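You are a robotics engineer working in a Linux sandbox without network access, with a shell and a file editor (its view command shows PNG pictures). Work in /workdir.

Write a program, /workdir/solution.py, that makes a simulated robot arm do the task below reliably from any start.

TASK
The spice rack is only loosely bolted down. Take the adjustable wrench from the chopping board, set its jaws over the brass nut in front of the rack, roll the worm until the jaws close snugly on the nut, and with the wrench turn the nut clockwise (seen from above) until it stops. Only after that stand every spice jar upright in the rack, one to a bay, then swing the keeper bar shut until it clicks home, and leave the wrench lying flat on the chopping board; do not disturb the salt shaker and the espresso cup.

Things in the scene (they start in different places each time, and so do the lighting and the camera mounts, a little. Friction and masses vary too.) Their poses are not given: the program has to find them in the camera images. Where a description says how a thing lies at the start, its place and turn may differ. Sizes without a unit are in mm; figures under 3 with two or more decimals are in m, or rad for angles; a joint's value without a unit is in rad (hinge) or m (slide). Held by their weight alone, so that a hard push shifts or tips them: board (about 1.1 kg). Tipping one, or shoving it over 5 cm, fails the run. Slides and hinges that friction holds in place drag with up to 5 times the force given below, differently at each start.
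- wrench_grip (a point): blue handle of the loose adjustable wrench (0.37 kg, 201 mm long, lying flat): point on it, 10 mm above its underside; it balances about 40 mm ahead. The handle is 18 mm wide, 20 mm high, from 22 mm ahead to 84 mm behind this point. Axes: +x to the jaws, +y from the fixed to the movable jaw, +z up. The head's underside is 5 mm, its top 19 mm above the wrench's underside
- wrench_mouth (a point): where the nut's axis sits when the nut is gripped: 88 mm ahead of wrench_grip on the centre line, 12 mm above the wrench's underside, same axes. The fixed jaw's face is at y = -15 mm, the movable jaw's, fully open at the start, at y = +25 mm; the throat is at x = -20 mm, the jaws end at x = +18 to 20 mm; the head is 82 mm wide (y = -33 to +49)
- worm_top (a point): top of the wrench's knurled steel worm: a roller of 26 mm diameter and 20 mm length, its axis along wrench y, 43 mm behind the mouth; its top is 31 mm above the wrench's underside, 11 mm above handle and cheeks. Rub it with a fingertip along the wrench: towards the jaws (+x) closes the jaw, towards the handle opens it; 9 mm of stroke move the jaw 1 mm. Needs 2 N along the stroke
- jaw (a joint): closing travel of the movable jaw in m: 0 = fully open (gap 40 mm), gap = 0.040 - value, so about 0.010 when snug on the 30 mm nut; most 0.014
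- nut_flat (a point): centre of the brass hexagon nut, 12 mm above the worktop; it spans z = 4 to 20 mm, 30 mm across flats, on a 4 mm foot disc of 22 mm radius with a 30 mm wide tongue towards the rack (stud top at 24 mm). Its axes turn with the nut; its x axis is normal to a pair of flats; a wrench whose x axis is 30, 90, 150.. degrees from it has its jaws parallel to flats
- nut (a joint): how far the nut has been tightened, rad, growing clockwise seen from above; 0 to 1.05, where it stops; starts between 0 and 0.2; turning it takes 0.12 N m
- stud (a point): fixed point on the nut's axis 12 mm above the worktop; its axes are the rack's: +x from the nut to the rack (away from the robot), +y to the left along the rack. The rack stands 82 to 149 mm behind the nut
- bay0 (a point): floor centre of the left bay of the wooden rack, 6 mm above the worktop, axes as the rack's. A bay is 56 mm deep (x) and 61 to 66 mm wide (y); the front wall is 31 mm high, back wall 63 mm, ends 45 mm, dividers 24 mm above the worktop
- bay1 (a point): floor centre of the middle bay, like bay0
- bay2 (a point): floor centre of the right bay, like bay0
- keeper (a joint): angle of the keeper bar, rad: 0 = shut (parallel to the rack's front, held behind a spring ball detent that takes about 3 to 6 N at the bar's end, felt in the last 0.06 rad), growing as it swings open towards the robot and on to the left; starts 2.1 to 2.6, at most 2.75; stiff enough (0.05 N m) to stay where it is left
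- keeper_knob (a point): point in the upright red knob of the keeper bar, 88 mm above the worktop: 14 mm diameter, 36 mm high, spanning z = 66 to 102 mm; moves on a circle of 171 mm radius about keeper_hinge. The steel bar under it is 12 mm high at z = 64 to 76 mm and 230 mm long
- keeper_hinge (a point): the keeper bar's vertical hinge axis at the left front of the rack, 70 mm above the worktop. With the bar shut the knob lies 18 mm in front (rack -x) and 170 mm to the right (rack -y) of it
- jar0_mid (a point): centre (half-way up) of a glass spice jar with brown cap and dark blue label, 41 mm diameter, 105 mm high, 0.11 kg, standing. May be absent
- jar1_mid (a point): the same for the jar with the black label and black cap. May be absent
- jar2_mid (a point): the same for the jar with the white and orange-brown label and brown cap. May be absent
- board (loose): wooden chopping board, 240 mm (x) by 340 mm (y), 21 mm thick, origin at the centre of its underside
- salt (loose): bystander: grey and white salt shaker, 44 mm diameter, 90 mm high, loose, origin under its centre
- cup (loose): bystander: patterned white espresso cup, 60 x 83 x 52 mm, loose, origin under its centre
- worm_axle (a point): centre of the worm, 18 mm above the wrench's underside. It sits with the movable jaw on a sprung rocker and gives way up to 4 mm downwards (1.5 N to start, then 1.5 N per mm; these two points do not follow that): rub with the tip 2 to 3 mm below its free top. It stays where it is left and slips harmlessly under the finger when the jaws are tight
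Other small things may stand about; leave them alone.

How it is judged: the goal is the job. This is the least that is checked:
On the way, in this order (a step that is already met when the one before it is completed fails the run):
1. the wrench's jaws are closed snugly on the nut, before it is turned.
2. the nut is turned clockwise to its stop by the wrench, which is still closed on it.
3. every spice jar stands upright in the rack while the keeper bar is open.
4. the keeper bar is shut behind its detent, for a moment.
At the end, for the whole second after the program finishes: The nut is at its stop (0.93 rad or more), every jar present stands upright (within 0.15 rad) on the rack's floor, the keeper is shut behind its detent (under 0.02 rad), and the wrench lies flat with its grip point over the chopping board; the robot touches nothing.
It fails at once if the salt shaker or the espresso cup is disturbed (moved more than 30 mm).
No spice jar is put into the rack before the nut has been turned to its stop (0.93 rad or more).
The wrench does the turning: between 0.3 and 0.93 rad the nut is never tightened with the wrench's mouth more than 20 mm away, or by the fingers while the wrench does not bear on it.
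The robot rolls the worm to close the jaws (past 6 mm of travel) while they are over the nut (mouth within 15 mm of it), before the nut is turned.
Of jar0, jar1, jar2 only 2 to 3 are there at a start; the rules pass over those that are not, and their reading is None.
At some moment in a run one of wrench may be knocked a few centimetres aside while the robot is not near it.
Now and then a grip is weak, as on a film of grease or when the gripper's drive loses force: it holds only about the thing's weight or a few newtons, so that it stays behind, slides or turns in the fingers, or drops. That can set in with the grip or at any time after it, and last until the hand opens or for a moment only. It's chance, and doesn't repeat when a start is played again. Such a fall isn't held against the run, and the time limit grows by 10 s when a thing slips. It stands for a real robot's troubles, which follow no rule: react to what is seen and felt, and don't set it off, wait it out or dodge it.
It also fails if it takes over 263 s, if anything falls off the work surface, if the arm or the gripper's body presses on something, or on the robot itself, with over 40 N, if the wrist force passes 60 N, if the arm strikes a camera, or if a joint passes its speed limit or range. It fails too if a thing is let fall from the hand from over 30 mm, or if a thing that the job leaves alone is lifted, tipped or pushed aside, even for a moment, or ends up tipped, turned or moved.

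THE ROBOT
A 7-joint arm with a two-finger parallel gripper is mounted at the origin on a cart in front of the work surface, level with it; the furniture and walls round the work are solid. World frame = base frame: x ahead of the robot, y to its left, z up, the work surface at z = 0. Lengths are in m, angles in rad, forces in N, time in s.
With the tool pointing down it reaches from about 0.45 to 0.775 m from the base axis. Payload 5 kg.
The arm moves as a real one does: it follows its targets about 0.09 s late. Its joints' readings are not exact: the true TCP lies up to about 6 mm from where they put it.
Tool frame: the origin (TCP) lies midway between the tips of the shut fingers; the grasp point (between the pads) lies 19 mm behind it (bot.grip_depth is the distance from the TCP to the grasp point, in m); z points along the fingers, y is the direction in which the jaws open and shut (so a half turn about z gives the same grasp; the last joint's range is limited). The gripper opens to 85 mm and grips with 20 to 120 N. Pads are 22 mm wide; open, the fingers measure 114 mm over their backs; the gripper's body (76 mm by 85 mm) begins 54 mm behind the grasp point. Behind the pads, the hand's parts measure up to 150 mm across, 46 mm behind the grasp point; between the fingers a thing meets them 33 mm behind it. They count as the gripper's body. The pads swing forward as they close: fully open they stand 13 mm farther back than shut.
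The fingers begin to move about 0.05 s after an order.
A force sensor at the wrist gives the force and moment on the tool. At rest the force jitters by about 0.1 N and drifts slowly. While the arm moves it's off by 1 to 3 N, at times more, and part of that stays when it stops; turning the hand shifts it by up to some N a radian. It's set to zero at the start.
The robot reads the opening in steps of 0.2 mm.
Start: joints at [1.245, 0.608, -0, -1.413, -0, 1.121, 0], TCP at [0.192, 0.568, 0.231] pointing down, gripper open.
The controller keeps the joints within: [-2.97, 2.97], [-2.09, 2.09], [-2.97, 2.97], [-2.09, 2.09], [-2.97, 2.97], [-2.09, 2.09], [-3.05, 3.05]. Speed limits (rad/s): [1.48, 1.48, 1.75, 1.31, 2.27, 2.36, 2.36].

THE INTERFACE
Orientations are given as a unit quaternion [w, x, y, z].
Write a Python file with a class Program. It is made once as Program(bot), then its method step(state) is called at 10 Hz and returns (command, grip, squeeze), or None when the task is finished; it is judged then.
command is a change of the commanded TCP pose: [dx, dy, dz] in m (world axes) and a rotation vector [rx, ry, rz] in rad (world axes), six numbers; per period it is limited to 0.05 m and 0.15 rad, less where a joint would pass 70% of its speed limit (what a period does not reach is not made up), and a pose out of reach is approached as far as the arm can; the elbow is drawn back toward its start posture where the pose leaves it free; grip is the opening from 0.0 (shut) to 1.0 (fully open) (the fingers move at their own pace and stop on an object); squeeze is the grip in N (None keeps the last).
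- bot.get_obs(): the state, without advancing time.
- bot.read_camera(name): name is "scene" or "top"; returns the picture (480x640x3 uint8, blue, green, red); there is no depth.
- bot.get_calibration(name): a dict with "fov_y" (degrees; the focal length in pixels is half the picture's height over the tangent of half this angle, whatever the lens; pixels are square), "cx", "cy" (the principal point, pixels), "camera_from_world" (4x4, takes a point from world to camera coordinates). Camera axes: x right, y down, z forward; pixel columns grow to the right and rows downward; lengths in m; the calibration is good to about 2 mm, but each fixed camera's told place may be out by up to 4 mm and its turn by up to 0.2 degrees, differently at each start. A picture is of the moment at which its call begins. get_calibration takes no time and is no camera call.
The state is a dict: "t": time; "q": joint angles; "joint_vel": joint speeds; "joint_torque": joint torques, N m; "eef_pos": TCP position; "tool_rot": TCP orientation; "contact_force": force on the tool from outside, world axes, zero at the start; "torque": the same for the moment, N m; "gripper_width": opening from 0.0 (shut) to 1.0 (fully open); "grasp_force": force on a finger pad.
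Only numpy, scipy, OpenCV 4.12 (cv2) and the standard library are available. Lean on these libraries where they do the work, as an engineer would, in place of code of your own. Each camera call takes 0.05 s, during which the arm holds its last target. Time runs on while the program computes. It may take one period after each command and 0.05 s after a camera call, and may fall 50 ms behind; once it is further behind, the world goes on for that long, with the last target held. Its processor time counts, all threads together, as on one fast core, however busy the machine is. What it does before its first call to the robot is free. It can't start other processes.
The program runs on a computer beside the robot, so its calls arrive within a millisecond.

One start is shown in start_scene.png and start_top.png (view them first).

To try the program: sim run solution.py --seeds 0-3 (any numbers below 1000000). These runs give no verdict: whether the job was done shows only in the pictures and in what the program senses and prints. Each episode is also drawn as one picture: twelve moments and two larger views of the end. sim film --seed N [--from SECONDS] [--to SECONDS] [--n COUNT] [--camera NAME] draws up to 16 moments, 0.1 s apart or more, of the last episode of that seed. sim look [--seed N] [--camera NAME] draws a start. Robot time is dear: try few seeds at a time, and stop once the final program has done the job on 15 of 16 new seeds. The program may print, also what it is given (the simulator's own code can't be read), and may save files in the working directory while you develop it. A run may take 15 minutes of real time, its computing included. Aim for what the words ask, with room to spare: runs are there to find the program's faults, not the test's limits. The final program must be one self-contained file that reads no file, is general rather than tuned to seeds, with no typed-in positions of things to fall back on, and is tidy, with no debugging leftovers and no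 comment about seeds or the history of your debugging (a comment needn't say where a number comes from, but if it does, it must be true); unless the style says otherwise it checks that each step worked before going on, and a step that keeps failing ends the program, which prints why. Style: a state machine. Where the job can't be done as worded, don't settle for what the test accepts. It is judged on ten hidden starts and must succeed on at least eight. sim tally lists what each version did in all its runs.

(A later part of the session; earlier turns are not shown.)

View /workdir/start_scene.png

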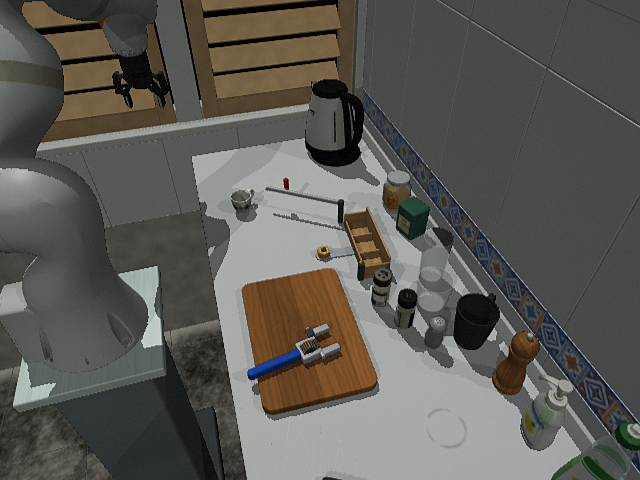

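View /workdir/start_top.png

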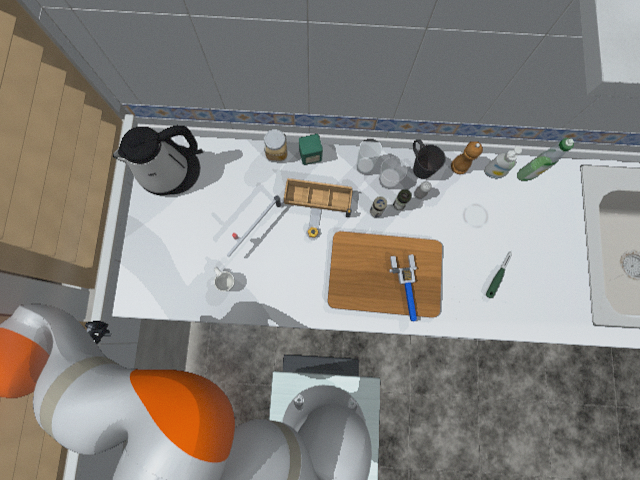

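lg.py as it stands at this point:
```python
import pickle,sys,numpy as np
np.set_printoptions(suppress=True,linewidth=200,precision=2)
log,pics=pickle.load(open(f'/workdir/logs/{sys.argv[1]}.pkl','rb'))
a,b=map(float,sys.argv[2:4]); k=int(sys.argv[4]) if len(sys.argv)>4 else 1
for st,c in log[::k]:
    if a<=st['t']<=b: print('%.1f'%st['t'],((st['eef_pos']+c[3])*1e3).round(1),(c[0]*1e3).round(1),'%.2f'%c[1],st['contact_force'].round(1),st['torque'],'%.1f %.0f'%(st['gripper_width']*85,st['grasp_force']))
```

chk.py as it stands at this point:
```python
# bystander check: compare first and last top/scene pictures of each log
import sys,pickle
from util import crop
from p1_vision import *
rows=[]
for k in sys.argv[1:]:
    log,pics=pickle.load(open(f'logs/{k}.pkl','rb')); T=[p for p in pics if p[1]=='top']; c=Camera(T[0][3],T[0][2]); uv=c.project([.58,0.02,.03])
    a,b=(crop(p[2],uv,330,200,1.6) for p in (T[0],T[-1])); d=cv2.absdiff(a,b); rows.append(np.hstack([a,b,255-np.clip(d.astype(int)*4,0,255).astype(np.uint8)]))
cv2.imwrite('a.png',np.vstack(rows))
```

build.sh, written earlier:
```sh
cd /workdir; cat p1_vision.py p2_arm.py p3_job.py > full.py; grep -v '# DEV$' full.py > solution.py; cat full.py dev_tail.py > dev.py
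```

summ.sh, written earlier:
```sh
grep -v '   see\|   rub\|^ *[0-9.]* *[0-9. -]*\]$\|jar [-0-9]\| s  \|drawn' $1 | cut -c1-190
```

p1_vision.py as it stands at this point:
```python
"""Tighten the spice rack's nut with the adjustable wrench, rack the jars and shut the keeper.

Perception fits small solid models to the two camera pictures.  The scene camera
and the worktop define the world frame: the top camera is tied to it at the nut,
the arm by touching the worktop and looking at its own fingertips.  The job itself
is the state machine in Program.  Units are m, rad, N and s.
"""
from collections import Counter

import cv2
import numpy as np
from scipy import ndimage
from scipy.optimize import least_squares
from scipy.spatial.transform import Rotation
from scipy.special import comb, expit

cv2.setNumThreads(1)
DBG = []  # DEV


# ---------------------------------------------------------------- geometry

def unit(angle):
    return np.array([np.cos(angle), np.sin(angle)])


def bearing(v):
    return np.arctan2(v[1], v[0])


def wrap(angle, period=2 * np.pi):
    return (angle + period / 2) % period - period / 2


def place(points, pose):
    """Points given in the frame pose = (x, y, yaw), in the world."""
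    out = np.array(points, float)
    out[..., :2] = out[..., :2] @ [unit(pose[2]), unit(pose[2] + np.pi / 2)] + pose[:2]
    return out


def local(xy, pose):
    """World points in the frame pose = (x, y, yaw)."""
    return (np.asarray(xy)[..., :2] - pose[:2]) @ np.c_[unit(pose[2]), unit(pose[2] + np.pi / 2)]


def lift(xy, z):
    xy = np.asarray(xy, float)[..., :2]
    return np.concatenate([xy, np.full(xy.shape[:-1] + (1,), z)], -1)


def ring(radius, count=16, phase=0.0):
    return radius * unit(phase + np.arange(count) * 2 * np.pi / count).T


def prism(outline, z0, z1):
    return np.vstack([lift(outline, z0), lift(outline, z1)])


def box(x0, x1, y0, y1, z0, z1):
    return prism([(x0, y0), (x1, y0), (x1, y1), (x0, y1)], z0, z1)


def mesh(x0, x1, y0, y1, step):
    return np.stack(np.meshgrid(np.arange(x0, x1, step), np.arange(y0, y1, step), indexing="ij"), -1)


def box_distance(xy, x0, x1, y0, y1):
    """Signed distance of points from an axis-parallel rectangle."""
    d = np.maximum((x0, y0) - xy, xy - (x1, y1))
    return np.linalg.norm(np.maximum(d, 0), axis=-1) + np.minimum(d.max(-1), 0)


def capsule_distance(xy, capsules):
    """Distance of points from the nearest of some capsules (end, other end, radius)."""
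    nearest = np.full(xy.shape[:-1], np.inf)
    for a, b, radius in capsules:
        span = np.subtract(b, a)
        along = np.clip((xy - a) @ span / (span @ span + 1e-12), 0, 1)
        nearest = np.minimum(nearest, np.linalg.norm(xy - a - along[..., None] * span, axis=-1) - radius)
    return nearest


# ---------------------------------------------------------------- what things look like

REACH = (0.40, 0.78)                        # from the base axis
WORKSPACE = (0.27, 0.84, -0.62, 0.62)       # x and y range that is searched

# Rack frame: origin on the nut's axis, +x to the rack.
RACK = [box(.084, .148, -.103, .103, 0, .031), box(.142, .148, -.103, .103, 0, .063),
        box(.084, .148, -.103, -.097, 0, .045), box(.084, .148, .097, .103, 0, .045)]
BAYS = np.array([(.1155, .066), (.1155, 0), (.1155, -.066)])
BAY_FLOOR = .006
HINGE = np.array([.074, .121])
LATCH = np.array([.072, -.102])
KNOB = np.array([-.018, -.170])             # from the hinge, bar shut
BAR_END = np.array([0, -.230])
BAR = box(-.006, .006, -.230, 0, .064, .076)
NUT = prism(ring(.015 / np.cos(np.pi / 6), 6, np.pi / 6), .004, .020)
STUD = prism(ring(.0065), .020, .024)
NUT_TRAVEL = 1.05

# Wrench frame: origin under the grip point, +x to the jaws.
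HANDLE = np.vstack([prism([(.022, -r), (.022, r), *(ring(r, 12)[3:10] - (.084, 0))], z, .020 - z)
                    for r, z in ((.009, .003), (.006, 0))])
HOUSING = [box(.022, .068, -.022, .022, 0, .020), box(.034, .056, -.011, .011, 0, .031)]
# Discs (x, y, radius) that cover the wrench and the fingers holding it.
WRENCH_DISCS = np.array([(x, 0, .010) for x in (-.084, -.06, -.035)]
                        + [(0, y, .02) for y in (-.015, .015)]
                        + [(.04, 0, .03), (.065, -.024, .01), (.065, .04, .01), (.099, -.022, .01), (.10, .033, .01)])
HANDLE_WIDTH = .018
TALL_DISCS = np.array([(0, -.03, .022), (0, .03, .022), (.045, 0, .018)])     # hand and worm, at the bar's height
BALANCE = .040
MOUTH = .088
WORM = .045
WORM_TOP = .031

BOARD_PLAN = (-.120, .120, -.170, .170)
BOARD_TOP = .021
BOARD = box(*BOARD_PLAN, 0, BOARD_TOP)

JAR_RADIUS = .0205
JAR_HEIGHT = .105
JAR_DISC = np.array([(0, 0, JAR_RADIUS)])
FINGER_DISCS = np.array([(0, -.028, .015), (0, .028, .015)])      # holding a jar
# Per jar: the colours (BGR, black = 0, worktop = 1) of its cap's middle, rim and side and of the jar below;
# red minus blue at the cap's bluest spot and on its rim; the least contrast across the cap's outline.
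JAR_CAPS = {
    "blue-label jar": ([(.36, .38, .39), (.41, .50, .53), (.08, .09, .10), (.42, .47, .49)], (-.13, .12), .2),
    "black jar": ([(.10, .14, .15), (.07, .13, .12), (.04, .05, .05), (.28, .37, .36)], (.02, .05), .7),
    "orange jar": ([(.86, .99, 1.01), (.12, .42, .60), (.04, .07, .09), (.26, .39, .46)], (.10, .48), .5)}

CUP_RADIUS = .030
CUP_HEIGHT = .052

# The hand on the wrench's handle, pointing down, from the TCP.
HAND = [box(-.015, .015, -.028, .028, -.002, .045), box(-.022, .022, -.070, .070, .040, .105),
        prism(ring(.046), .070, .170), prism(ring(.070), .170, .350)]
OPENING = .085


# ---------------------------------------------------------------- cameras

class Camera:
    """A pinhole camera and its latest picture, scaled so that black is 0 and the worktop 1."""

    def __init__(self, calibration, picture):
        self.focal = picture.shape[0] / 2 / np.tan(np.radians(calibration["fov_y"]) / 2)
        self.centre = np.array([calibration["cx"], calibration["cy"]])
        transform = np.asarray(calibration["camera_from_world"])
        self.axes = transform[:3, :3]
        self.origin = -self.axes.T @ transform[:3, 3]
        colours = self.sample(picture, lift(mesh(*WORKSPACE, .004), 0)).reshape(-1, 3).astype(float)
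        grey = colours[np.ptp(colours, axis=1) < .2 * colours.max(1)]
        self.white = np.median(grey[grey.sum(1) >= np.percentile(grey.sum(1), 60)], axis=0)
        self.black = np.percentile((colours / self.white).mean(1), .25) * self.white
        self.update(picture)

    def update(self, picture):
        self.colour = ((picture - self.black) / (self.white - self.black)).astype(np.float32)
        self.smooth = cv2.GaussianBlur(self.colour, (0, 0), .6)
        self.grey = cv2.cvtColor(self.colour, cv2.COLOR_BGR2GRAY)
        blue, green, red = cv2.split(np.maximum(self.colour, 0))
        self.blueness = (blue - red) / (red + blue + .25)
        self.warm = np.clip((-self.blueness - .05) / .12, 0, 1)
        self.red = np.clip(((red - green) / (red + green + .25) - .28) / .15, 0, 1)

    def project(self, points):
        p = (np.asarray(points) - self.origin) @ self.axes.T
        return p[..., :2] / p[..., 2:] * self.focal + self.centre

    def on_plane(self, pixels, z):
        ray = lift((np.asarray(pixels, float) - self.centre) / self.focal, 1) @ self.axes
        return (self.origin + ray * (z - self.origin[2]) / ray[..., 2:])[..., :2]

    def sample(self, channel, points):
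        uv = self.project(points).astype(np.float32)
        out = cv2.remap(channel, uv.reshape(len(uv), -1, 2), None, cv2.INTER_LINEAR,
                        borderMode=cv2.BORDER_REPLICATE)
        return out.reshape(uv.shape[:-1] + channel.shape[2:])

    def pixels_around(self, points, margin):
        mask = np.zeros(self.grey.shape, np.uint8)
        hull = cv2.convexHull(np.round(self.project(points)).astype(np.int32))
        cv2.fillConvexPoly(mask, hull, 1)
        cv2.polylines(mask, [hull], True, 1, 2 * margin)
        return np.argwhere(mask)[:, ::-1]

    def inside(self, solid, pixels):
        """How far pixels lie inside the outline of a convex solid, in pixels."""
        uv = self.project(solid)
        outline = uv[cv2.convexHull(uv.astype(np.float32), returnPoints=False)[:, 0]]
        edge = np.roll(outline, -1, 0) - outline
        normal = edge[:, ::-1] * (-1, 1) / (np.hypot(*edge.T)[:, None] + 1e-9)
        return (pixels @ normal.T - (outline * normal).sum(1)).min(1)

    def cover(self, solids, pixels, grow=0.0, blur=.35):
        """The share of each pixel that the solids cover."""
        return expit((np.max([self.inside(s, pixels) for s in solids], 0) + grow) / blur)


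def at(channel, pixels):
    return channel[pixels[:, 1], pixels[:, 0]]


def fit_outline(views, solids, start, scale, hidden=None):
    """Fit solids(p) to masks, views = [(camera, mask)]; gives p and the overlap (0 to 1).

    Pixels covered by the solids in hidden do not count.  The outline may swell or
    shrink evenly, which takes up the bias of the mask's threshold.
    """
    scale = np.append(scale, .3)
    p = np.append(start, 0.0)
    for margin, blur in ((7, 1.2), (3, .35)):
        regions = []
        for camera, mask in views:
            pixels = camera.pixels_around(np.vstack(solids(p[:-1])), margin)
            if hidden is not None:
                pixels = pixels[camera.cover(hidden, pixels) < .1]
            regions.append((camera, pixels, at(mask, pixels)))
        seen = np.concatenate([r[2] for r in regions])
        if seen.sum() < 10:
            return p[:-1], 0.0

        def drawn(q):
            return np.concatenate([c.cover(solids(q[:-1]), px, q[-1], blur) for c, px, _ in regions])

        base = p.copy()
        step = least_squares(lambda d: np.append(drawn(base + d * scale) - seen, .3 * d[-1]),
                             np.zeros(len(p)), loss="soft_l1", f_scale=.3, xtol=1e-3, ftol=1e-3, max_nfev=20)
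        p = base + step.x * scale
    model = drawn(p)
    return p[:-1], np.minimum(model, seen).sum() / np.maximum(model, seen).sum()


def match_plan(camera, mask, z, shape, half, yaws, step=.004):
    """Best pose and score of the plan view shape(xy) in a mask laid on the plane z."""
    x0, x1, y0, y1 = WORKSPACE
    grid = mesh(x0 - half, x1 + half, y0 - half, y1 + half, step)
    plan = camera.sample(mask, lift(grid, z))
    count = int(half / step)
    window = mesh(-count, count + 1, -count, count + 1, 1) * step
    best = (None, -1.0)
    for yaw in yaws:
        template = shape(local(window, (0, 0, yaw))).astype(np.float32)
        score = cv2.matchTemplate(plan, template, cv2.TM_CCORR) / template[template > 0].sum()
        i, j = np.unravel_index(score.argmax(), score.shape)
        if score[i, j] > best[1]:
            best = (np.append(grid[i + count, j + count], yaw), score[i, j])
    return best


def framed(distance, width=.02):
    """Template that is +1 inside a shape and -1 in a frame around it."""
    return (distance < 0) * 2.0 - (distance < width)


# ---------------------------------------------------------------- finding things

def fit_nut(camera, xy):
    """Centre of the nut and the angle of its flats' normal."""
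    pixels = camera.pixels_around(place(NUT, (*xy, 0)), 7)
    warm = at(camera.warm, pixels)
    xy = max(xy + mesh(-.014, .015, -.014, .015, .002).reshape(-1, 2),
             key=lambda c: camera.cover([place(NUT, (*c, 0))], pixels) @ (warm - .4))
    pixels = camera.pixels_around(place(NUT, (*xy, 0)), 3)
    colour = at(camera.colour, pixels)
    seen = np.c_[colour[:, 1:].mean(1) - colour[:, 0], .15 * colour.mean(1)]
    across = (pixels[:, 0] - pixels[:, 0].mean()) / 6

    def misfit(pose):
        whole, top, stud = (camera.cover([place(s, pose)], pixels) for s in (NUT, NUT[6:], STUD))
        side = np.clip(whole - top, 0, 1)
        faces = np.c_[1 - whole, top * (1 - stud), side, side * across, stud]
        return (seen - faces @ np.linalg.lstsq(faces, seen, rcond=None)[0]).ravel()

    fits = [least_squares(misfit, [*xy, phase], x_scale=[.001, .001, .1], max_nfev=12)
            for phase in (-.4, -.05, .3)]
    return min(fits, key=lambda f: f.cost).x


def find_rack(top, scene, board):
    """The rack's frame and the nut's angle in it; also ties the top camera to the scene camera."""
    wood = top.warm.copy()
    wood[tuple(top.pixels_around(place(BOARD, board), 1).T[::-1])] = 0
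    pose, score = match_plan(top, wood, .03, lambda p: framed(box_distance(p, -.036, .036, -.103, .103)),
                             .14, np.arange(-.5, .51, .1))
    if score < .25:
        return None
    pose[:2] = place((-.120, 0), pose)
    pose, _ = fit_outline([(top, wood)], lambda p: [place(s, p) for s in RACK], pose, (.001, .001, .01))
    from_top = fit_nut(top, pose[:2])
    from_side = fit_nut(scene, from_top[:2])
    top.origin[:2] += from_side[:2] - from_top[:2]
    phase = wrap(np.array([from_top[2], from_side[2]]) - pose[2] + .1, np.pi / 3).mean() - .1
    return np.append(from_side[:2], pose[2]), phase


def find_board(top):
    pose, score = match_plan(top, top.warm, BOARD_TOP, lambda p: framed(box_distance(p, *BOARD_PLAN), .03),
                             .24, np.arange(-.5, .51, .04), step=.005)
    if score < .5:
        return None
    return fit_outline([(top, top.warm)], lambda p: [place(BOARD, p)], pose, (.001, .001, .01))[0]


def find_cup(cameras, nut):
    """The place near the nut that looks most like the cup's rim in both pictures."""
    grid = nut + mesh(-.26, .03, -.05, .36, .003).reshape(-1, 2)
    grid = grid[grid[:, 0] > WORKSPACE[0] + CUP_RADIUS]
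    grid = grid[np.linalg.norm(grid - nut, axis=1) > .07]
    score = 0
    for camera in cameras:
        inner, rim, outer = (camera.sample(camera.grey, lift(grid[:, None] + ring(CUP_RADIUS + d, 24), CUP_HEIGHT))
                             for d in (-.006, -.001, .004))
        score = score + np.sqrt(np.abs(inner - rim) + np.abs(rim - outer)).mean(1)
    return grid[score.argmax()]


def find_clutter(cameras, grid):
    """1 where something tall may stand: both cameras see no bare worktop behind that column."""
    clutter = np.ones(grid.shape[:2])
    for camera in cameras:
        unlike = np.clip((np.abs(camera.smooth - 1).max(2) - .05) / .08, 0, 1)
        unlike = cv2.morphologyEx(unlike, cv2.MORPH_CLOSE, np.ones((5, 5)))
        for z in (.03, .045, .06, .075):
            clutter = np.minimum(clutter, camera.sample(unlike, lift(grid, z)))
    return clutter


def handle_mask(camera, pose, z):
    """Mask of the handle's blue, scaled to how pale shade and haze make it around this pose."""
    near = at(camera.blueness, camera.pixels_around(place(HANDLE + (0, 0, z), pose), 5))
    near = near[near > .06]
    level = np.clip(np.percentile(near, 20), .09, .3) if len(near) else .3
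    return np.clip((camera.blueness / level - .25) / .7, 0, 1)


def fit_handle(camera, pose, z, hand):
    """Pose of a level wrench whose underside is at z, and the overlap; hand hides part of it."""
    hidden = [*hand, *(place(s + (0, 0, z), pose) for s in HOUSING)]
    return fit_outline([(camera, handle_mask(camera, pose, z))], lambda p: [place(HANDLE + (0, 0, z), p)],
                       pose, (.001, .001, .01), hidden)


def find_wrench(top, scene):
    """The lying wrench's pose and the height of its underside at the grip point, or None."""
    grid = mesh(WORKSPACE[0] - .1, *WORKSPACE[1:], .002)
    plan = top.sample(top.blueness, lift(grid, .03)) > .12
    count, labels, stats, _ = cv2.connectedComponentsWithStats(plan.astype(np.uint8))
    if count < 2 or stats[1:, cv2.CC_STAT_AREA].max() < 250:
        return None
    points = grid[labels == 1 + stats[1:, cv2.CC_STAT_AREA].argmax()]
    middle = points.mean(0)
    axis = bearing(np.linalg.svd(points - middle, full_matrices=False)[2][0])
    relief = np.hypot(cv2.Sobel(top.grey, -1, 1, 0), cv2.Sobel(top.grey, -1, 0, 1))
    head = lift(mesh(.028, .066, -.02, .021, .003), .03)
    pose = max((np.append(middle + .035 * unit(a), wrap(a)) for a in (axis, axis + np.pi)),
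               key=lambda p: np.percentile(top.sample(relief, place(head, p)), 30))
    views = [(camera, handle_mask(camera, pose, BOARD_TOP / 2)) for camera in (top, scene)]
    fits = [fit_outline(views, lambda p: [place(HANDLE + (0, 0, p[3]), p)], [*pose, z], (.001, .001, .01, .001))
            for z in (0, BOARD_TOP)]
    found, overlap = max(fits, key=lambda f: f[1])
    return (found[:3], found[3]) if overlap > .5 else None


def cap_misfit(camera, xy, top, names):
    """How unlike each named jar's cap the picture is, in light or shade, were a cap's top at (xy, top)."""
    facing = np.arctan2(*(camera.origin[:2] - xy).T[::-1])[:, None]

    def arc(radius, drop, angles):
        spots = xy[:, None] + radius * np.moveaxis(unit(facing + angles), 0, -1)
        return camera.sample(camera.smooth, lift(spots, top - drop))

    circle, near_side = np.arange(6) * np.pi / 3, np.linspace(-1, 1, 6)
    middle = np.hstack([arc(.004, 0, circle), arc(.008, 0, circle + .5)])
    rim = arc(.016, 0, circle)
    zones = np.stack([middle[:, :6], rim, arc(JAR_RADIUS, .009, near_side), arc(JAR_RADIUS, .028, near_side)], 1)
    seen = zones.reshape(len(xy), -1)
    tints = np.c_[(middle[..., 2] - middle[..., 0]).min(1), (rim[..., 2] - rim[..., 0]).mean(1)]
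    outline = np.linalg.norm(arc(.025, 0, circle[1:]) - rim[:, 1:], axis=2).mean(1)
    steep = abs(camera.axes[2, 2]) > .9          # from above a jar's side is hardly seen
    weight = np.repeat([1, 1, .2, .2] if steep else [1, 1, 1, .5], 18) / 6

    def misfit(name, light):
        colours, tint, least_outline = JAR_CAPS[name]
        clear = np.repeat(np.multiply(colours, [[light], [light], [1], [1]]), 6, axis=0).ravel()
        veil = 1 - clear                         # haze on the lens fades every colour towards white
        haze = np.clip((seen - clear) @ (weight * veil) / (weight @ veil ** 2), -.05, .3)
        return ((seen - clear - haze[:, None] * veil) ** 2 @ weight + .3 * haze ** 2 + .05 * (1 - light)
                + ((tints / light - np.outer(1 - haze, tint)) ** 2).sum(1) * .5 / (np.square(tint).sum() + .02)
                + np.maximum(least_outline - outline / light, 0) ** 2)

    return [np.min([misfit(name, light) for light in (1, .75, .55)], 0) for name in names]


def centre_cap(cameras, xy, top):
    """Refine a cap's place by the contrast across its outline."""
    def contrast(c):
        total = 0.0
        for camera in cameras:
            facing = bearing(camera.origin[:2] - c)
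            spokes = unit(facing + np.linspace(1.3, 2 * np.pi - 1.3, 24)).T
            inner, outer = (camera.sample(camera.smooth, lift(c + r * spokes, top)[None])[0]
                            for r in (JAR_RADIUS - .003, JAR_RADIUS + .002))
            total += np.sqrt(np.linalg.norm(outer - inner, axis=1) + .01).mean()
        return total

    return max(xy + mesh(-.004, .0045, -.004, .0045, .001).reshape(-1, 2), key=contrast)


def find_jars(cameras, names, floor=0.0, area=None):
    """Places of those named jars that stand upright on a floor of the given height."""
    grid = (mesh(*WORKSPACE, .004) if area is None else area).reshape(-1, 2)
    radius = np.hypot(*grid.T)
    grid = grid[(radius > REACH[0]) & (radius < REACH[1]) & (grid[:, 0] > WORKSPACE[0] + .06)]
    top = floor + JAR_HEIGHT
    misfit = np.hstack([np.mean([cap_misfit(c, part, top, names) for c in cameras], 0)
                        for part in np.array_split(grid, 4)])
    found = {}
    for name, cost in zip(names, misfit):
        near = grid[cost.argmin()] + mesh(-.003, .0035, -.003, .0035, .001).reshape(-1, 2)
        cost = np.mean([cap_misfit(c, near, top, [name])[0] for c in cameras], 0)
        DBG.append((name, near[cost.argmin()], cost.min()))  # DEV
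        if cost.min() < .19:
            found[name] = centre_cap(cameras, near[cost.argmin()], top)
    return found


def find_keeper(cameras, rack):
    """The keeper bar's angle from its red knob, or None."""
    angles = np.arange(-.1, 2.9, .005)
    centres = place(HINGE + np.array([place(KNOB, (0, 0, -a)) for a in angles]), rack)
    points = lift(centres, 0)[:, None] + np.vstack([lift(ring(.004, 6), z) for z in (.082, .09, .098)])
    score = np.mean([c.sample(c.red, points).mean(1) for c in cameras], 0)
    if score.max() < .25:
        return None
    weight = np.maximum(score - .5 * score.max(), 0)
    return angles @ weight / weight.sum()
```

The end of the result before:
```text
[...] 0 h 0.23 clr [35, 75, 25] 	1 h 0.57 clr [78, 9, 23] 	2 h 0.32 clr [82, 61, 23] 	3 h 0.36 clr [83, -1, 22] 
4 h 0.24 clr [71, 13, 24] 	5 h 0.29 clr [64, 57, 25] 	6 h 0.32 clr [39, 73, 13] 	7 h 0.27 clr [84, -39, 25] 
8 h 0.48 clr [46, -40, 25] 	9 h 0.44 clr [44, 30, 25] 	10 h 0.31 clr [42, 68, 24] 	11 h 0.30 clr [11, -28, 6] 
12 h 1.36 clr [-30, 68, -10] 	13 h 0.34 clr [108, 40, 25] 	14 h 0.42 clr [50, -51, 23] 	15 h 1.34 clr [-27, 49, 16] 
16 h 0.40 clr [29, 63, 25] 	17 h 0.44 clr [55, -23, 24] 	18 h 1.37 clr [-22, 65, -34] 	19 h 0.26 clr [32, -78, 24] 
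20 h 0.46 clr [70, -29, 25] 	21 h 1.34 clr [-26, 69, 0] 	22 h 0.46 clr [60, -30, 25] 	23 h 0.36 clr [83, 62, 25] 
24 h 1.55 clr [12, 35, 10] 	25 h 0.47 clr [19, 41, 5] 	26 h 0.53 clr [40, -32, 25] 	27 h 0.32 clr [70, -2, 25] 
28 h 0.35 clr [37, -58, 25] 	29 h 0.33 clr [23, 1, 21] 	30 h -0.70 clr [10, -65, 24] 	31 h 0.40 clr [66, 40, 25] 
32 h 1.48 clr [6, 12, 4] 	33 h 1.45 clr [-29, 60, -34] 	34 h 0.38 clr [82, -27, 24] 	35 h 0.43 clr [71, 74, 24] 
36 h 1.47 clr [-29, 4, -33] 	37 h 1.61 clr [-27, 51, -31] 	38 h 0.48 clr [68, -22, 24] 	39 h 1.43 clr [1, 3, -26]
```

```bash
cd /workdir; sed -i 's/cost.min() < .19/cost.min() < .18/' p1_vision.py; sh build.sh; sed -i 's/|jar \[-0-9\]//' summ.sh; sim run dev.py --seeds 103,106,14,30 > r3.txt; grep -v 'rub\|keeper \|weight\|floor\|jar [-0-9]\|_jar\|_wall' r3.txt | cut -c1-150
```

```text
seed 103: ran (134.15 s, 1.1 s of it while the program computed)
  peaks (forces smoothed over 0.04 s; joint_speed as a share of its limit): {'wrist_N': 23.07, 'joint_speed': 0.53}
  printed:
       0.0 s  survey
               [0.5725 0.0685 0.0733] -0.005 h -0.46 [ 0.483  -0.196   0.0098] [ 0.5516 -0.2223  1.7516] {'blue-label jar': array([ 0.666, -0.243]), '
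       0.1 s  touch_worktop
       8.4 s  pick_wrench
              see [0.7 0.9 2.3] 0.9
      14.7 s  lift_wrench
              see [ 0.6 -0.3  1.2] 0.91
      16.0 s  gauge_arm
              see [-3.4 -0.2 -7.1] 0.9
              see [-3.9  3.  -4.7] 0.9
              fit [-0.5052  1.6283 -3.5016] [0.1622] [-1.7002 -5.9809 -3.2567]
      21.4 s  seat_wrench
              down 0.002772478649137121
              felt 6.461221747599934
              felt 5.735816868285878
              see [ 1.6 -0.3  3.3] 0.91
      29.9 s  close_jaws
              see [ 3.5 -1.3  3.6] 0.91
              see [ 3.4 -1.3  3.5] 0.91
              see [ 3.5 -1.3  4.1] 0.91
              see [ 3.5 -1.3  4.2] 0.91
              see [ 3.8 -0.5 -6.8] 0.91
              see [ 4.  -0.4 -7.4] 0.91
      42.1 s  turn_nut
              stop -0.062 8.1 [ 8.   8.   8.3  8.2  9.3 10.5 12.6 12.6]
              see [  0.1  -0.7 -11.5] 0.9
      52.8 s  free_wrench
              see [ 1.  -0.  -1.8] 0.91
              see [-0.2  6.9 -0.8] 0.91
      61.0 s  lift_wrench
      62.8 s  return_wrench
      66.2 s  lay_wrench
              see [ 2.4 -1.8  6.8] 0.92
               {'blue-label jar': array([ 0.1145, -0.0641]), 'orange jar': array([0.1145, 0.0019])}
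     115.1 s  shut_keeper
     10.2 15.1 20.3]
     128.9 s  inspect
               -0.010448303044285958 (array([ 0.4778, -0.1759, -1.0812]), np.float64(0.023018890876077783))
    log 0.04399
seed 106: ran (181.73 s, 1.43 s of it while the program computed)
  peaks (forces smoothed over 0.04 s; joint_speed as a share of its limit): {'wrist_N': 26.44, 'joint_speed': 0.49}
  printed:
       0.0 s  survey
               [ 0.5793  0.0984 -0.0161] -0.11 h 0.4 [ 0.4397 -0.2996 -0.0249] [ 0.3944 -0.3342 -0.4597] {'blue-label jar': array([ 0.68 , -0.196]), '
       0.1 s  touch_worktop
       8.1 s  pick_wrench
              see [-0.8 -1.3 -0.9] 0.91
      13.3 s  lift_wrench
              see [ -2.5  -1.3 -42.7] 0.91
              setback: the wrench did not come up level
      14.7 s  lay_wrench
              eased 0.008835482157540035 0.017547423887587822 13.164583146572113
              laid 0.003231665520173007
              see [-0.4 -0.5  7.8] 0.91
      18.8 s  pick_wrench
              see [-0.1  0.2  0.2] 0.91
      20.4 s  lift_wrench
              see [-0.4 -0.9 -0.5] 0.91
      21.7 s  gauge_arm
              see [-0.8  2.   2.4] 0.88
              see [-1.   2.2 10.8] 0.91
              fit [-0.8597  1.6918  0.1904] [0.1915] [ 1.3129  5.1422 -3.2502]
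      28.2 s  seat_wrench
              down 0.0032645237500201936
              felt 5.695089596217193
              felt 4.368810806311923
              see [ 0.4 -0.5  7.6] 0.91
      35.8 s  close_jaws
              see [2.5 0.4 6.1] 0.91
              see [2.5 0.4 6.3] 0.91
              see [2.7 0.4 6. ] 0.91
              see [ 2.4 -0.2 17.9] 0.91
              see [ 3.3 -1.3 37.7] 0.91
              see [ 3.4 -1.3 36.3] 0.91
      48.0 s  turn_nut
              stop -0.023 3.1 [4.1 4.  4.2 4.2 3.6 5.9 7.1 9. ]
              see [  3.3   2.1 -22.7] 0.91
      57.6 s  free_wrench
              see [-1.9  1.2 -3.9] 0.89
      61.8 s  lift_wrench
              see [ -3.5  -0.1 -83. ] 0.88
              setback: the wrench did not come up level
      63.6 s  lay_wrench
              eased 0.021006436290187572 0.017547423887587822 13.681725561618805
              laid 0.010296360881140425
      71.5 s  locate_wrench
               (array([ 0.5022,  0.1368, -0.3849]), np.float64(0.004530262633780642)) None
      75.5 s  pick_wrench
      81.0 s  lift_wrench
      82.9 s  return_wrench
      87.3 s  lay_wrench
              see [ 0.6 -1.5  8.8] 0.91
               {'blue-label jar': array([ 0.1155, -0.067 ]), 'black jar': array([0.1155, 0.066 ]), 'orange jar': array([0.1155, 0.    ])}
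     161.2 s  shut_keeper
     14.1 18.7]
     176.5 s  inspect
               -0.011903696566977874 (array([ 0.4319, -0.2956, -0.3718]), np.float64(0.01840943568397658))
    log 0.02761
seed 14: ran (150.09 s, 1.34 s of it while the program computed)
  peaks (forces smoothed over 0.04 s; joint_speed as a share of its limit): {'wrist_N': 21.47, 'joint_speed': 0.47}
  printed:
       0.0 s  survey
               [0.5995 0.0333 0.0755] -0.174 h 0.43 [ 0.517  -0.2714  0.0196] [ 0.5842 -0.2494 -1.8454] {'blue-label jar': array([ 0.687, -0.132]), 'o
       0.1 s  touch_worktop
       8.2 s  pick_wrench
              see [ 0.8 -0.5  1.3] 0.89
      15.6 s  lift_wrench
      16.9 s  gauge_arm
              see [-0.7 11.9 22.4] 0.88
              see [ 5.5  8.4 -4.6] 0.9
              fit [-0.901   5.5573  6.6312] [0.6458] [-0.0102  5.3195 -3.3292]
      23.4 s  seat_wrench
              down 0.0026184962154342066
              felt 6.6941530084787235
              felt 3.8291504185638634
              see [ 2.   0.4 12.3] 0.91
      31.6 s  close_jaws
              see [ 2.5  0.6 14.7] 0.91
              see [ 2.7  0.7 15.6] 0.91
              see [ 2.6  0.7 15.3] 0.91
              see [ 2.6  0.7 16. ] 0.91
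              see [ 2.1  1.3 11.1] 0.91
              see [2.1 1.4 8.6] 0.91
      43.9 s  turn_nut
              stop -0.019 3.2 [3.1 3.1 3.4 3.2 3.4 4.9 6.4 8.1]
              see [  3.8   3.1 -38.7] 0.92
      52.9 s  free_wrench
              see [-0.6  0.5 -5.9] 0.91
              see [-4.7  2.3  2.7] 0.91
      58.9 s  lift_wrench
              see [ 0.   0.2 -9.5] 0.9
      60.7 s  return_wrench
      64.0 s  lay_wrench
              see [ 1.2 -0.7 -7.8] 0.91
              setback: the jar slipped in front of the rack
               {'blue-label jar': array([0.1165, 0.0019]), 'orange jar': array([ 0.0478, -0.0651])}
               {'blue-label jar': array([0.1165, 0.0019]), 'orange jar': array([ 0.1154, -0.063 ])}
     130.6 s  shut_keeper
     19.1]
     144.6 s  inspect
               -0.009909825353408312 (array([ 0.5102, -0.2887, -0.2122]), np.float64(0.02079427756170487))
    log 0.05542
seed 30: ran (169.27 s, 1.37 s of it while the program computed)
  peaks (forces smoothed over 0.04 s; joint_speed as a share of its limit): {'wrist_N': 25.54, 'joint_speed': 0.51}
  printed:
       0.0 s  survey
               [0.5927 0.0657 0.0217] -0.196 h -0.7 [ 0.4329 -0.1885 -0.029 ] [ 0.3848 -0.1916  0.0492] {'blue-label jar': array([ 0.637, -0.272]), 'o
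       0.1 s  touch_worktop
       8.7 s  pick_wrench
              see [-1.3  1.3  3.5] 0.91
      13.7 s  lift_wrench
              see [-0.1  0.6 -0.3] 0.91
      15.0 s  gauge_arm
              see [ 0.5 -0.1  3. ] 0.9
              see [  -5.8   -6.  -103.7] 0.87
              setback: the wrench has turned in the fingers
      20.0 s  lay_wrench
      28.6 s  locate_wrench
               (array([ 0.5181,  0.1215, -0.7054]), np.float64(0.0004305849699564403)) None
      32.8 s  pick_wrench
      38.6 s  lift_wrench
      40.6 s  return_wrench
      43.6 s  lay_wrench
              see [-0.1  0.7  0.8] 0.92
      48.8 s  pick_wrench
              see [-0.1  0.1 -0.7] 0.92
      51.3 s  lift_wrench
      52.6 s  gauge_arm
              see [ 0.5  0.6 13.1] 0.9
              see [ 0.7 -1.   9.5] 0.87
              fit [-0.8212 -0.3338  1.5595] [0.0645] [ 3.2464  0.8797 -3.4283]
      57.4 s  seat_wrench
              down 0.003923623161721457
              felt 7.275470821034814
              felt 4.854302621371327
              see [ 1.2 -0.9 -0.9] 0.9
      65.6 s  close_jaws
              see [ 2.5 -1.5  4.1] 0.9
              see [ 2.5 -1.5  4.3] 0.9
              see [ 2.5 -1.6  3.2] 0.9
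              see [ 2.6 -1.7  7. ] 0.9
              see [ 2.5 -2.   7.3] 0.9
              see [ 2.5 -2.   8.3] 0.9
      77.9 s  turn_nut
              stop -0.062 8.8 [ 8.7  8.6  8.5  8.9  9.8 10.8 11.3 12.7]
              see [ 0.3 -1.3 -5. ] 0.9
      87.6 s  free_wrench
              see [ 0.3  2.9 -3.4] 0.89
      93.0 s  lift_wrench
      94.8 s  return_wrench
      98.3 s  lay_wrench
              see [ 1.7 -0.5  2.5] 0.91
               {'blue-label jar': array([ 0.1155, -0.064 ]), 'orange jar': array([0.1145, 0.001 ])}
     149.7 s  shut_keeper
     18.9]
     163.9 s  inspect
               -0.01020118802861606 (array([ 0.4295, -0.18  , -0.9947]), np.float64(0.0202489586842191))
    log 0.04447
seed 14 drawn, picture: /workdir/pics/film_66_14.png
seed 30 drawn, picture: /workdir/pics/film_66_30.png
seed 103 drawn, picture: /workdir/pics/film_66_103.png
seed 106 drawn, picture: /workdir/pics/film_66_106.png
4 run
```

```bash
cd /workdir; python3 lg.py 0.02761 62 63.8; echo; python3 lg.py 0.02058 54.3 56; echo; python3 lg.py 0.05542 59 60.7; echo;  python3 lg.py 0.04447 18.2 20; grep -A3 free_wrench r2.txt r3.txt | grep -v ' s  '| cut -c1-110; python3 chk.py 0.04399 0.02761 0.05542 0.04447
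```

View /workdir/a.png

```text
62.1 [504.2 145.    3.2] [504.3 145.    3. ] -0.54 [-6.3 -2.2 24.6] [-0.46  1.51 -0.59] 15.7 97
62.2 [504.3 145.    3.3] [504.3 145.    3. ] -0.54 [-4.6 -1.3 18.2] [-0.29  1.03 -0.56] 15.5 98
62.3 [504.1 144.9   3.4] [504.3 145.    3.8] -0.54 [-2.5 -3.9  1.7] [-0.75  0.61 -0.41] 15.5 98
62.4 [503.9 144.7   4.3] [504.3 145.    6. ] -0.54 [-1.2 -3.5 -5.3] [-0.54  0.56 -0.25] 15.5 98
62.5 [503.8 144.7   6.6] [504.3 145.    9.2] -0.54 [-1.2 -3.5 -4.3] [-0.49  0.61 -0.24] 15.5 98
62.6 [503.8 144.7  10. ] [504.3 145.   13.2] -0.54 [-1.3 -3.8 -4.4] [-0.55  0.59 -0.26] 15.5 98
62.7 [503.8 144.7  14.1] [504.3 145.   17.7] -0.54 [-1.4 -3.9 -4. ] [-0.55  0.57 -0.29] 15.5 98
62.8 [503.9 144.7  18.6] [504.3 145.   22.3] -0.54 [-1.4 -2.8 -3.6] [-0.45  0.48 -0.25] 15.5 98
62.9 [504.1 145.   23.2] [504.3 145.   26.8] -0.54 [ 0.5 -0.3 -3.8] [0.07 0.14 0.01] 15.5 98
63.0 [504.2 145.   27.6] [504.3 145.   30.8] -0.54 [ 0.6 -0.3 -1.8] [-0.03  0.04 -0.01] 15.5 95
63.1 [504.2 145.   31.4] [504.3 145.   34. ] -0.54 [ 0.9 -0.1 -3.4] [0.04 0.11 0.01] 15.1 101
63.2 [504.2 145.   34.4] [504.3 145.   36.2] -0.54 [ 0.6 -0.4 -2.9] [0.06 0.12 0.03] 15.1 101
63.3 [504.2 145.   36.2] [504.3 145.   37. ] -0.54 [ 0.3 -0.5 -2.8] [ 0.06  0.13 -0.  ] 15.1 101
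63.4 [504.2 145.   36.8] [504.3 145.   37. ] -0.54 [ 0.1 -0.6 -2.9] [0.05 0.13 0.01] 15.1 101
63.5 [504.1 145.   36.9] [504.3 145.   37. ] -0.54 [ 0.1 -0.7 -3.1] [0.06 0.13 0.01] 15.1 101
63.6 [504.1 145.   36.9] [504.3 145.   37. ] -0.54 [ 0.3 -0.5 -3. ] [ 0.07  0.13 -0.01] 15.1 101
63.7 [504.1 145.   36.9] [504.3 145.   37. ] -0.54 [ 0.2 -0.6 -3.3] [ 0.05  0.12 -0.  ] 15.1 101

54.3 [433.7 174.    3. ] [433.7 174.    3. ] -0.49 [ 0.3  0.1 -0.3] [ 0.01 -0.01 -0.01] 28.2 0
54.4 [433.7 174.    3.2] [433.7 174.    3. ] -0.49 [-6.5 -1.8 31.8] [-0.57  1.59 -0.54] 15.7 97
54.5 [433.7 174.    3.3] [433.7 174.    3. ] -0.49 [-4.6 -1.2 21.9] [-0.38  1.01 -0.5 ] 15.5 98
54.6 [433.6 173.9   3.4] [433.7 174.    3.8] -0.49 [-2.1 -2.8  0.7] [-0.69  0.46 -0.39] 15.5 98
54.7 [433.4 173.7   4.3] [433.7 174.    6. ] -0.49 [-1.3 -2.  -4.5] [-0.43  0.46 -0.23] 15.5 98
54.8 [433.4 173.8   6.7] [433.7 174.    9.2] -0.49 [-1.6 -2.1 -4.8] [-0.44  0.44 -0.26] 15.5 98
54.9 [433.4 173.7  10. ] [433.7 174.   13.2] -0.49 [-0.8 -2.5 -4.6] [-0.49  0.46 -0.26] 15.5 98
55.0 [433.3 173.8  14.1] [433.7 174.   17.7] -0.49 [-1.8 -2.1 -4.1] [-0.5   0.46 -0.28] 15.5 98
55.1 [433.4 173.8  18.6] [433.7 174.   22.3] -0.49 [-1.2 -1.6 -4.2] [-0.4   0.42 -0.24] 15.5 98
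55.2 [433.6 174.   23.2] [433.7 174.   26.8] -0.49 [ 0.3  0.4 -3.8] [ 0.06  0.12 -0.02] 15.5 98
55.3 [433.6 174.   27.6] [433.7 174.   30.8] -0.49 [ 0.4  0.5 -3.9] [ 0.06  0.12 -0.01] 15.5 98
55.4 [433.6 174.   31.4] [433.7 174.   34. ] -0.49 [ 0.1  0.2 -3.9] [ 0.06  0.11 -0.01] 15.5 98
55.5 [433.6 174.   34.4] [433.7 174.   36.2] -0.49 [ 0.2  0.3 -3.6] [0.05 0.12 0.  ] 15.5 98
55.6 [433.6 174.   36.2] [433.7 174.   37. ] -0.49 [ 0.3 -0.1 -3.8] [0.08 0.13 0.02] 15.5 98
55.7 [433.6 174.   36.8] [433.7 174.   37. ] -0.49 [ 0.2  0.4 -3.7] [ 0.05  0.12 -0.01] 15.5 98
55.8 [433.6 174.   36.9] [433.7 174.   37. ] -0.49 [ 0.1  0.3 -4.1] [ 0.08  0.11 -0.01] 15.5 98
55.9 [433.6 174.   36.9] [433.7 174.   37. ] -0.49 [ 0.3  0.3 -3.8] [ 0.08  0.11 -0.01] 15.5 98

59.0 [517.6  75.1   3.1] [517.7  75.2   3. ] -0.46 [-0.2  0.1 -0.3] [-0.    0.02 -0.  ] 34.1 0
59.1 [517.6  75.1   3. ] [517.7  75.2   3. ] -0.46 [ 0.   0.  -0.2] [-0.   -0.02  0.  ] 28.2 0
59.2 [517.6  75.1   3.2] [517.7  75.2   3. ] -0.46 [-7.  -1.3 26. ] [-0.28  1.51 -0.64] 15.7 97
59.3 [517.6  75.1   3.3] [517.7  75.2   3. ] -0.46 [-5.  -0.6 18. ] [-0.19  1.04 -0.59] 15.5 98
59.4 [517.5  75.    3.4] [517.7  75.2   3.8] -0.46 [-2.5 -3.9  1.2] [-0.83  0.61 -0.49] 15.5 98
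59.5 [517.3  74.8   4.3] [517.7  75.2   6. ] -0.46 [-1.1 -3.6 -4.8] [-0.69  0.54 -0.36] 15.5 98
59.6 [517.2  74.8   6.6] [517.7  75.2   9.2] -0.46 [-2.  -3.6 -4.8] [-0.66  0.62 -0.34] 15.5 98
59.7 [517.2  74.8  10. ] [517.7  75.2  13.2] -0.46 [-2.  -4.6 -4.4] [-0.74  0.62 -0.39] 15.5 98
59.8 [517.2  74.8  14.1] [517.7  75.2  17.7] -0.46 [-2.  -4.  -4.7] [-0.78  0.63 -0.41] 15.5 98
59.9 [517.2  74.8  18.6] [517.7  75.2  22.3] -0.46 [-1.7 -2.9 -4. ] [-0.64  0.55 -0.32] 15.5 98
60.0 [517.5  75.1  23.2] [517.7  75.2  26.8] -0.46 [-0.3  0.3 -3.8] [0.05 0.13 0.  ] 15.5 98
60.1 [517.5  75.1  27.6] [517.7  75.2  30.8] -0.46 [ 0.1  0.1 -3.5] [0.05 0.14 0.01] 15.5 98
60.2 [517.5  75.1  31.4] [517.7  75.2  34. ] -0.46 [-0.1  0.4 -3.6] [ 0.03  0.14 -0.01] 15.5 98
60.3 [517.5  75.1  34.4] [517.7  75.2  36.2] -0.46 [-0.5  0.3 -3.6] [ 0.06  0.14 -0.01] 15.5 98
60.4 [517.6  75.1  36.2] [517.7  75.2  37. ] -0.46 [-0.1  0.2 -3.5] [0.04 0.15 0.02] 15.5 98
60.5 [517.5  75.1  36.8] [517.7  75.2  37. ] -0.46 [ 0.1  0.4 -3.5] [0.06 0.13 0.  ] 15.5 98
60.6 [517.5  75.1  36.9] [517.7  75.2  37. ] -0.46 [ 0.   0.3 -3.4] [ 0.06  0.13 -0.01] 15.5 98

18.2 [518.9 121.   36.9] [519. 121.  37.] 0.20 [-0.3 -0.1 -3.9] [-0.06  0.13  0.  ] 15.5 98
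18.3 [518.9 121.   36.9] [519. 121.  37.] 0.20 [-0.2 -0.1 -3.7] [-0.07  0.11  0.02] 15.5 98
18.6 [518.9 121.   36.9] [519. 121.  37.] 0.18 [-0.  -0.5 -3.5] [-0.05  0.13  0.  ] 15.5 98
18.7 [518.9 121.   36.9] [519. 121.  37.] 0.14 [ 0.   0.1 -3.2] [-0.04  0.14 -0.  ] 15.5 98
18.8 [518.9 121.   36.9] [519. 121.  37.] 0.06 [-0.1 -0.4 -4.2] [-0.04  0.13  0.02] 15.5 98
18.9 [518.9 121.   36.9] [519. 121.  37.] -0.03 [-0.2 -0.2 -3.9] [-0.01  0.14  0.  ] 15.5 98
19.0 [518.8 121.   36.9] [519. 121.  37.] -0.14 [ 0.1 -0.3 -3.6] [-0.01  0.14  0.  ] 15.5 98
19.1 [518.8 121.   36.9] [519. 121.  37.] -0.25 [ 0.  -0.5 -4.7] [-0.02  0.15  0.01] 15.5 98
19.2 [518.8 121.   36.9] [519. 121.  37.] -0.36 [ 0.4  0.6 -5. ] [0.01 0.13 0.01] 15.5 98
19.3 [518.8 121.   36.9] [519. 121.  37.] -0.46 [-0.3 -0.6 -3.9] [0.04 0.15 0.  ] 15.5 98
19.4 [518.9 121.   36.9] [519. 121.  37.] -0.56 [ 0.1 -0.  -3.4] [ 0.05  0.14 -0.01] 15.5 98
19.5 [518.9 121.   36.9] [519. 121.  37.] -0.63 [ 0.4 -0.3 -3.9] [ 0.06  0.13 -0.02] 15.5 98
19.6 [518.9 121.   36.9] [519. 121.  37.] -0.68 [ 0.6 -0.2 -3.7] [0.07 0.11 0.  ] 15.5 98
19.7 [518.9 121.   36.9] [519. 121.  37.] -0.70 [-0.1  0.2 -4.2] [0.07 0.13 0.  ] 15.5 98
19.8 [518.9 121.   36.9] [519. 121.  37.] -0.70 [ 0.2 -0.1 -3.7] [ 0.08  0.16 -0.  ] 15.5 98
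19.9 [518.9 121.   36.9] [519. 121.  37.] -0.70 [-0.1 -0.1 -3.6] [0.08 0.12 0.  ] 15.5 98
20.0 [518.9 121.   36.9] [519. 121.  37.] -0.70 [ 0.1 -0.1 -3.8] [0.09 0.11 0.  ] 15.5 98
r2.txt-              rub [-3.5  0.9  1.8  2.   2.2  2.6] [7.2 5.2 4.5 4.6 3.7 3.9]
r2.txt-              see [-0.3  0.6 -4.8] 0.88
r2.txt-              rub [1.  2.3 2.4 2.3 2.4 2.2] [4.4 3.9 3.7 3.5 3.6 3.5]
--
r2.txt-              rub [-4.2  1.   0.9  1.3  1.6  2. ] [7.2 4.2 4.  3.5 3.8 3.4]
r2.txt-              see [-1.   0.9 -3.7] 0.9
r2.txt-              rub [1.2 2.3 1.8 1.9 2.2 1.7] [3.9 3.2 3.1 3.6 3.3 3.3]
--
r2.txt-              rub [-4.2  0.6  0.8  1.4  1.9  1.6] [6.5 3.9 4.1 3.8 3.6 3.9]
r2.txt-              see [-1.8  1.1 -5.1] 0.89
--
r2.txt-              rub [-4.4  1.   1.4  1.7  1.9  1.7] [6.8 4.7 4.7 4.1 3.6 4.1]
r2.txt-              see [-1.5  1.  -3.4] 0.9
r2.txt-              rub [1.4 2.1 2.1 1.9 1.7 1.9] [4.  3.3 3.8 3.8 4.  3.9]
--
r2.txt-              rub [-4.7  0.7  0.9  1.4  2.   2. ] [7.  5.2 5.2 4.6 3.8 3.5]
r2.txt-              see [-0.7  0.6 -2.8] 0.89
r2.txt-              rub [0.9 2.6 2.2 2.1 2.3 2. ] [4.4 3.1 3.7 3.7 3.5 3.6]
--
r2.txt-              rub [-3.6  1.1  1.9  2.3  2.5  2.8] [6.6 3.9 3.6 3.6 3.1 3.5]
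r2.txt-              see [-2.  -1.2 -7. ] 0.91
--
r2.txt-              rub [-4.2  0.8  1.6  1.7  1.5  1.9] [6.2 3.8 3.3 3.1 3.4 3. ]
r2.txt-              see [-1.6 -0.2  5. ] 0.9
r2.txt-              rub [0.5 2.1 2.2 2.2 1.9 1.8] [3.8 3.1 2.8 3.2 3.  3.2]
--
r3.txt-              rub [-3.8  1.   1.3  1.7  1.9  2.2] [7.8 5.8 5.6 4.9 4.9 4.7]
r3.txt-              see [ 1.  -0.  -1.8] 0.91
r3.txt-              rub [0.5 2.2 2.1 1.5 1.8 1.4] [4.8 4.2 4.3 4.2 4.2 4.9]
--
r3.txt-              rub [-4.7  0.7  1.   1.9  2.2  1.9] [7.2 4.7 3.9 4.1 4.1 3.7]
r3.txt-              see [-1.9  1.2 -3.9] 0.89
--
r3.txt-              rub [-3.   0.2  1.3  1.5  2.1  1.9] [6.6 4.9 4.2 4.1 3.6 3.5]
r3.txt-              see [-0.6  0.5 -5.9] 0.91
r3.txt-              rub [0.5 2.3 2.4 2.5 2.  1.9] [4.6 3.8 4.  3.8 3.9 4. ]
--
r3.txt-              rub [-4.2  0.8  1.4  1.4  1.5  2.1] [6.3 4.7 4.3 4.5 4.4 4. ]
r3.txt-              see [ 0.3  2.9 -3.4] 0.89
```

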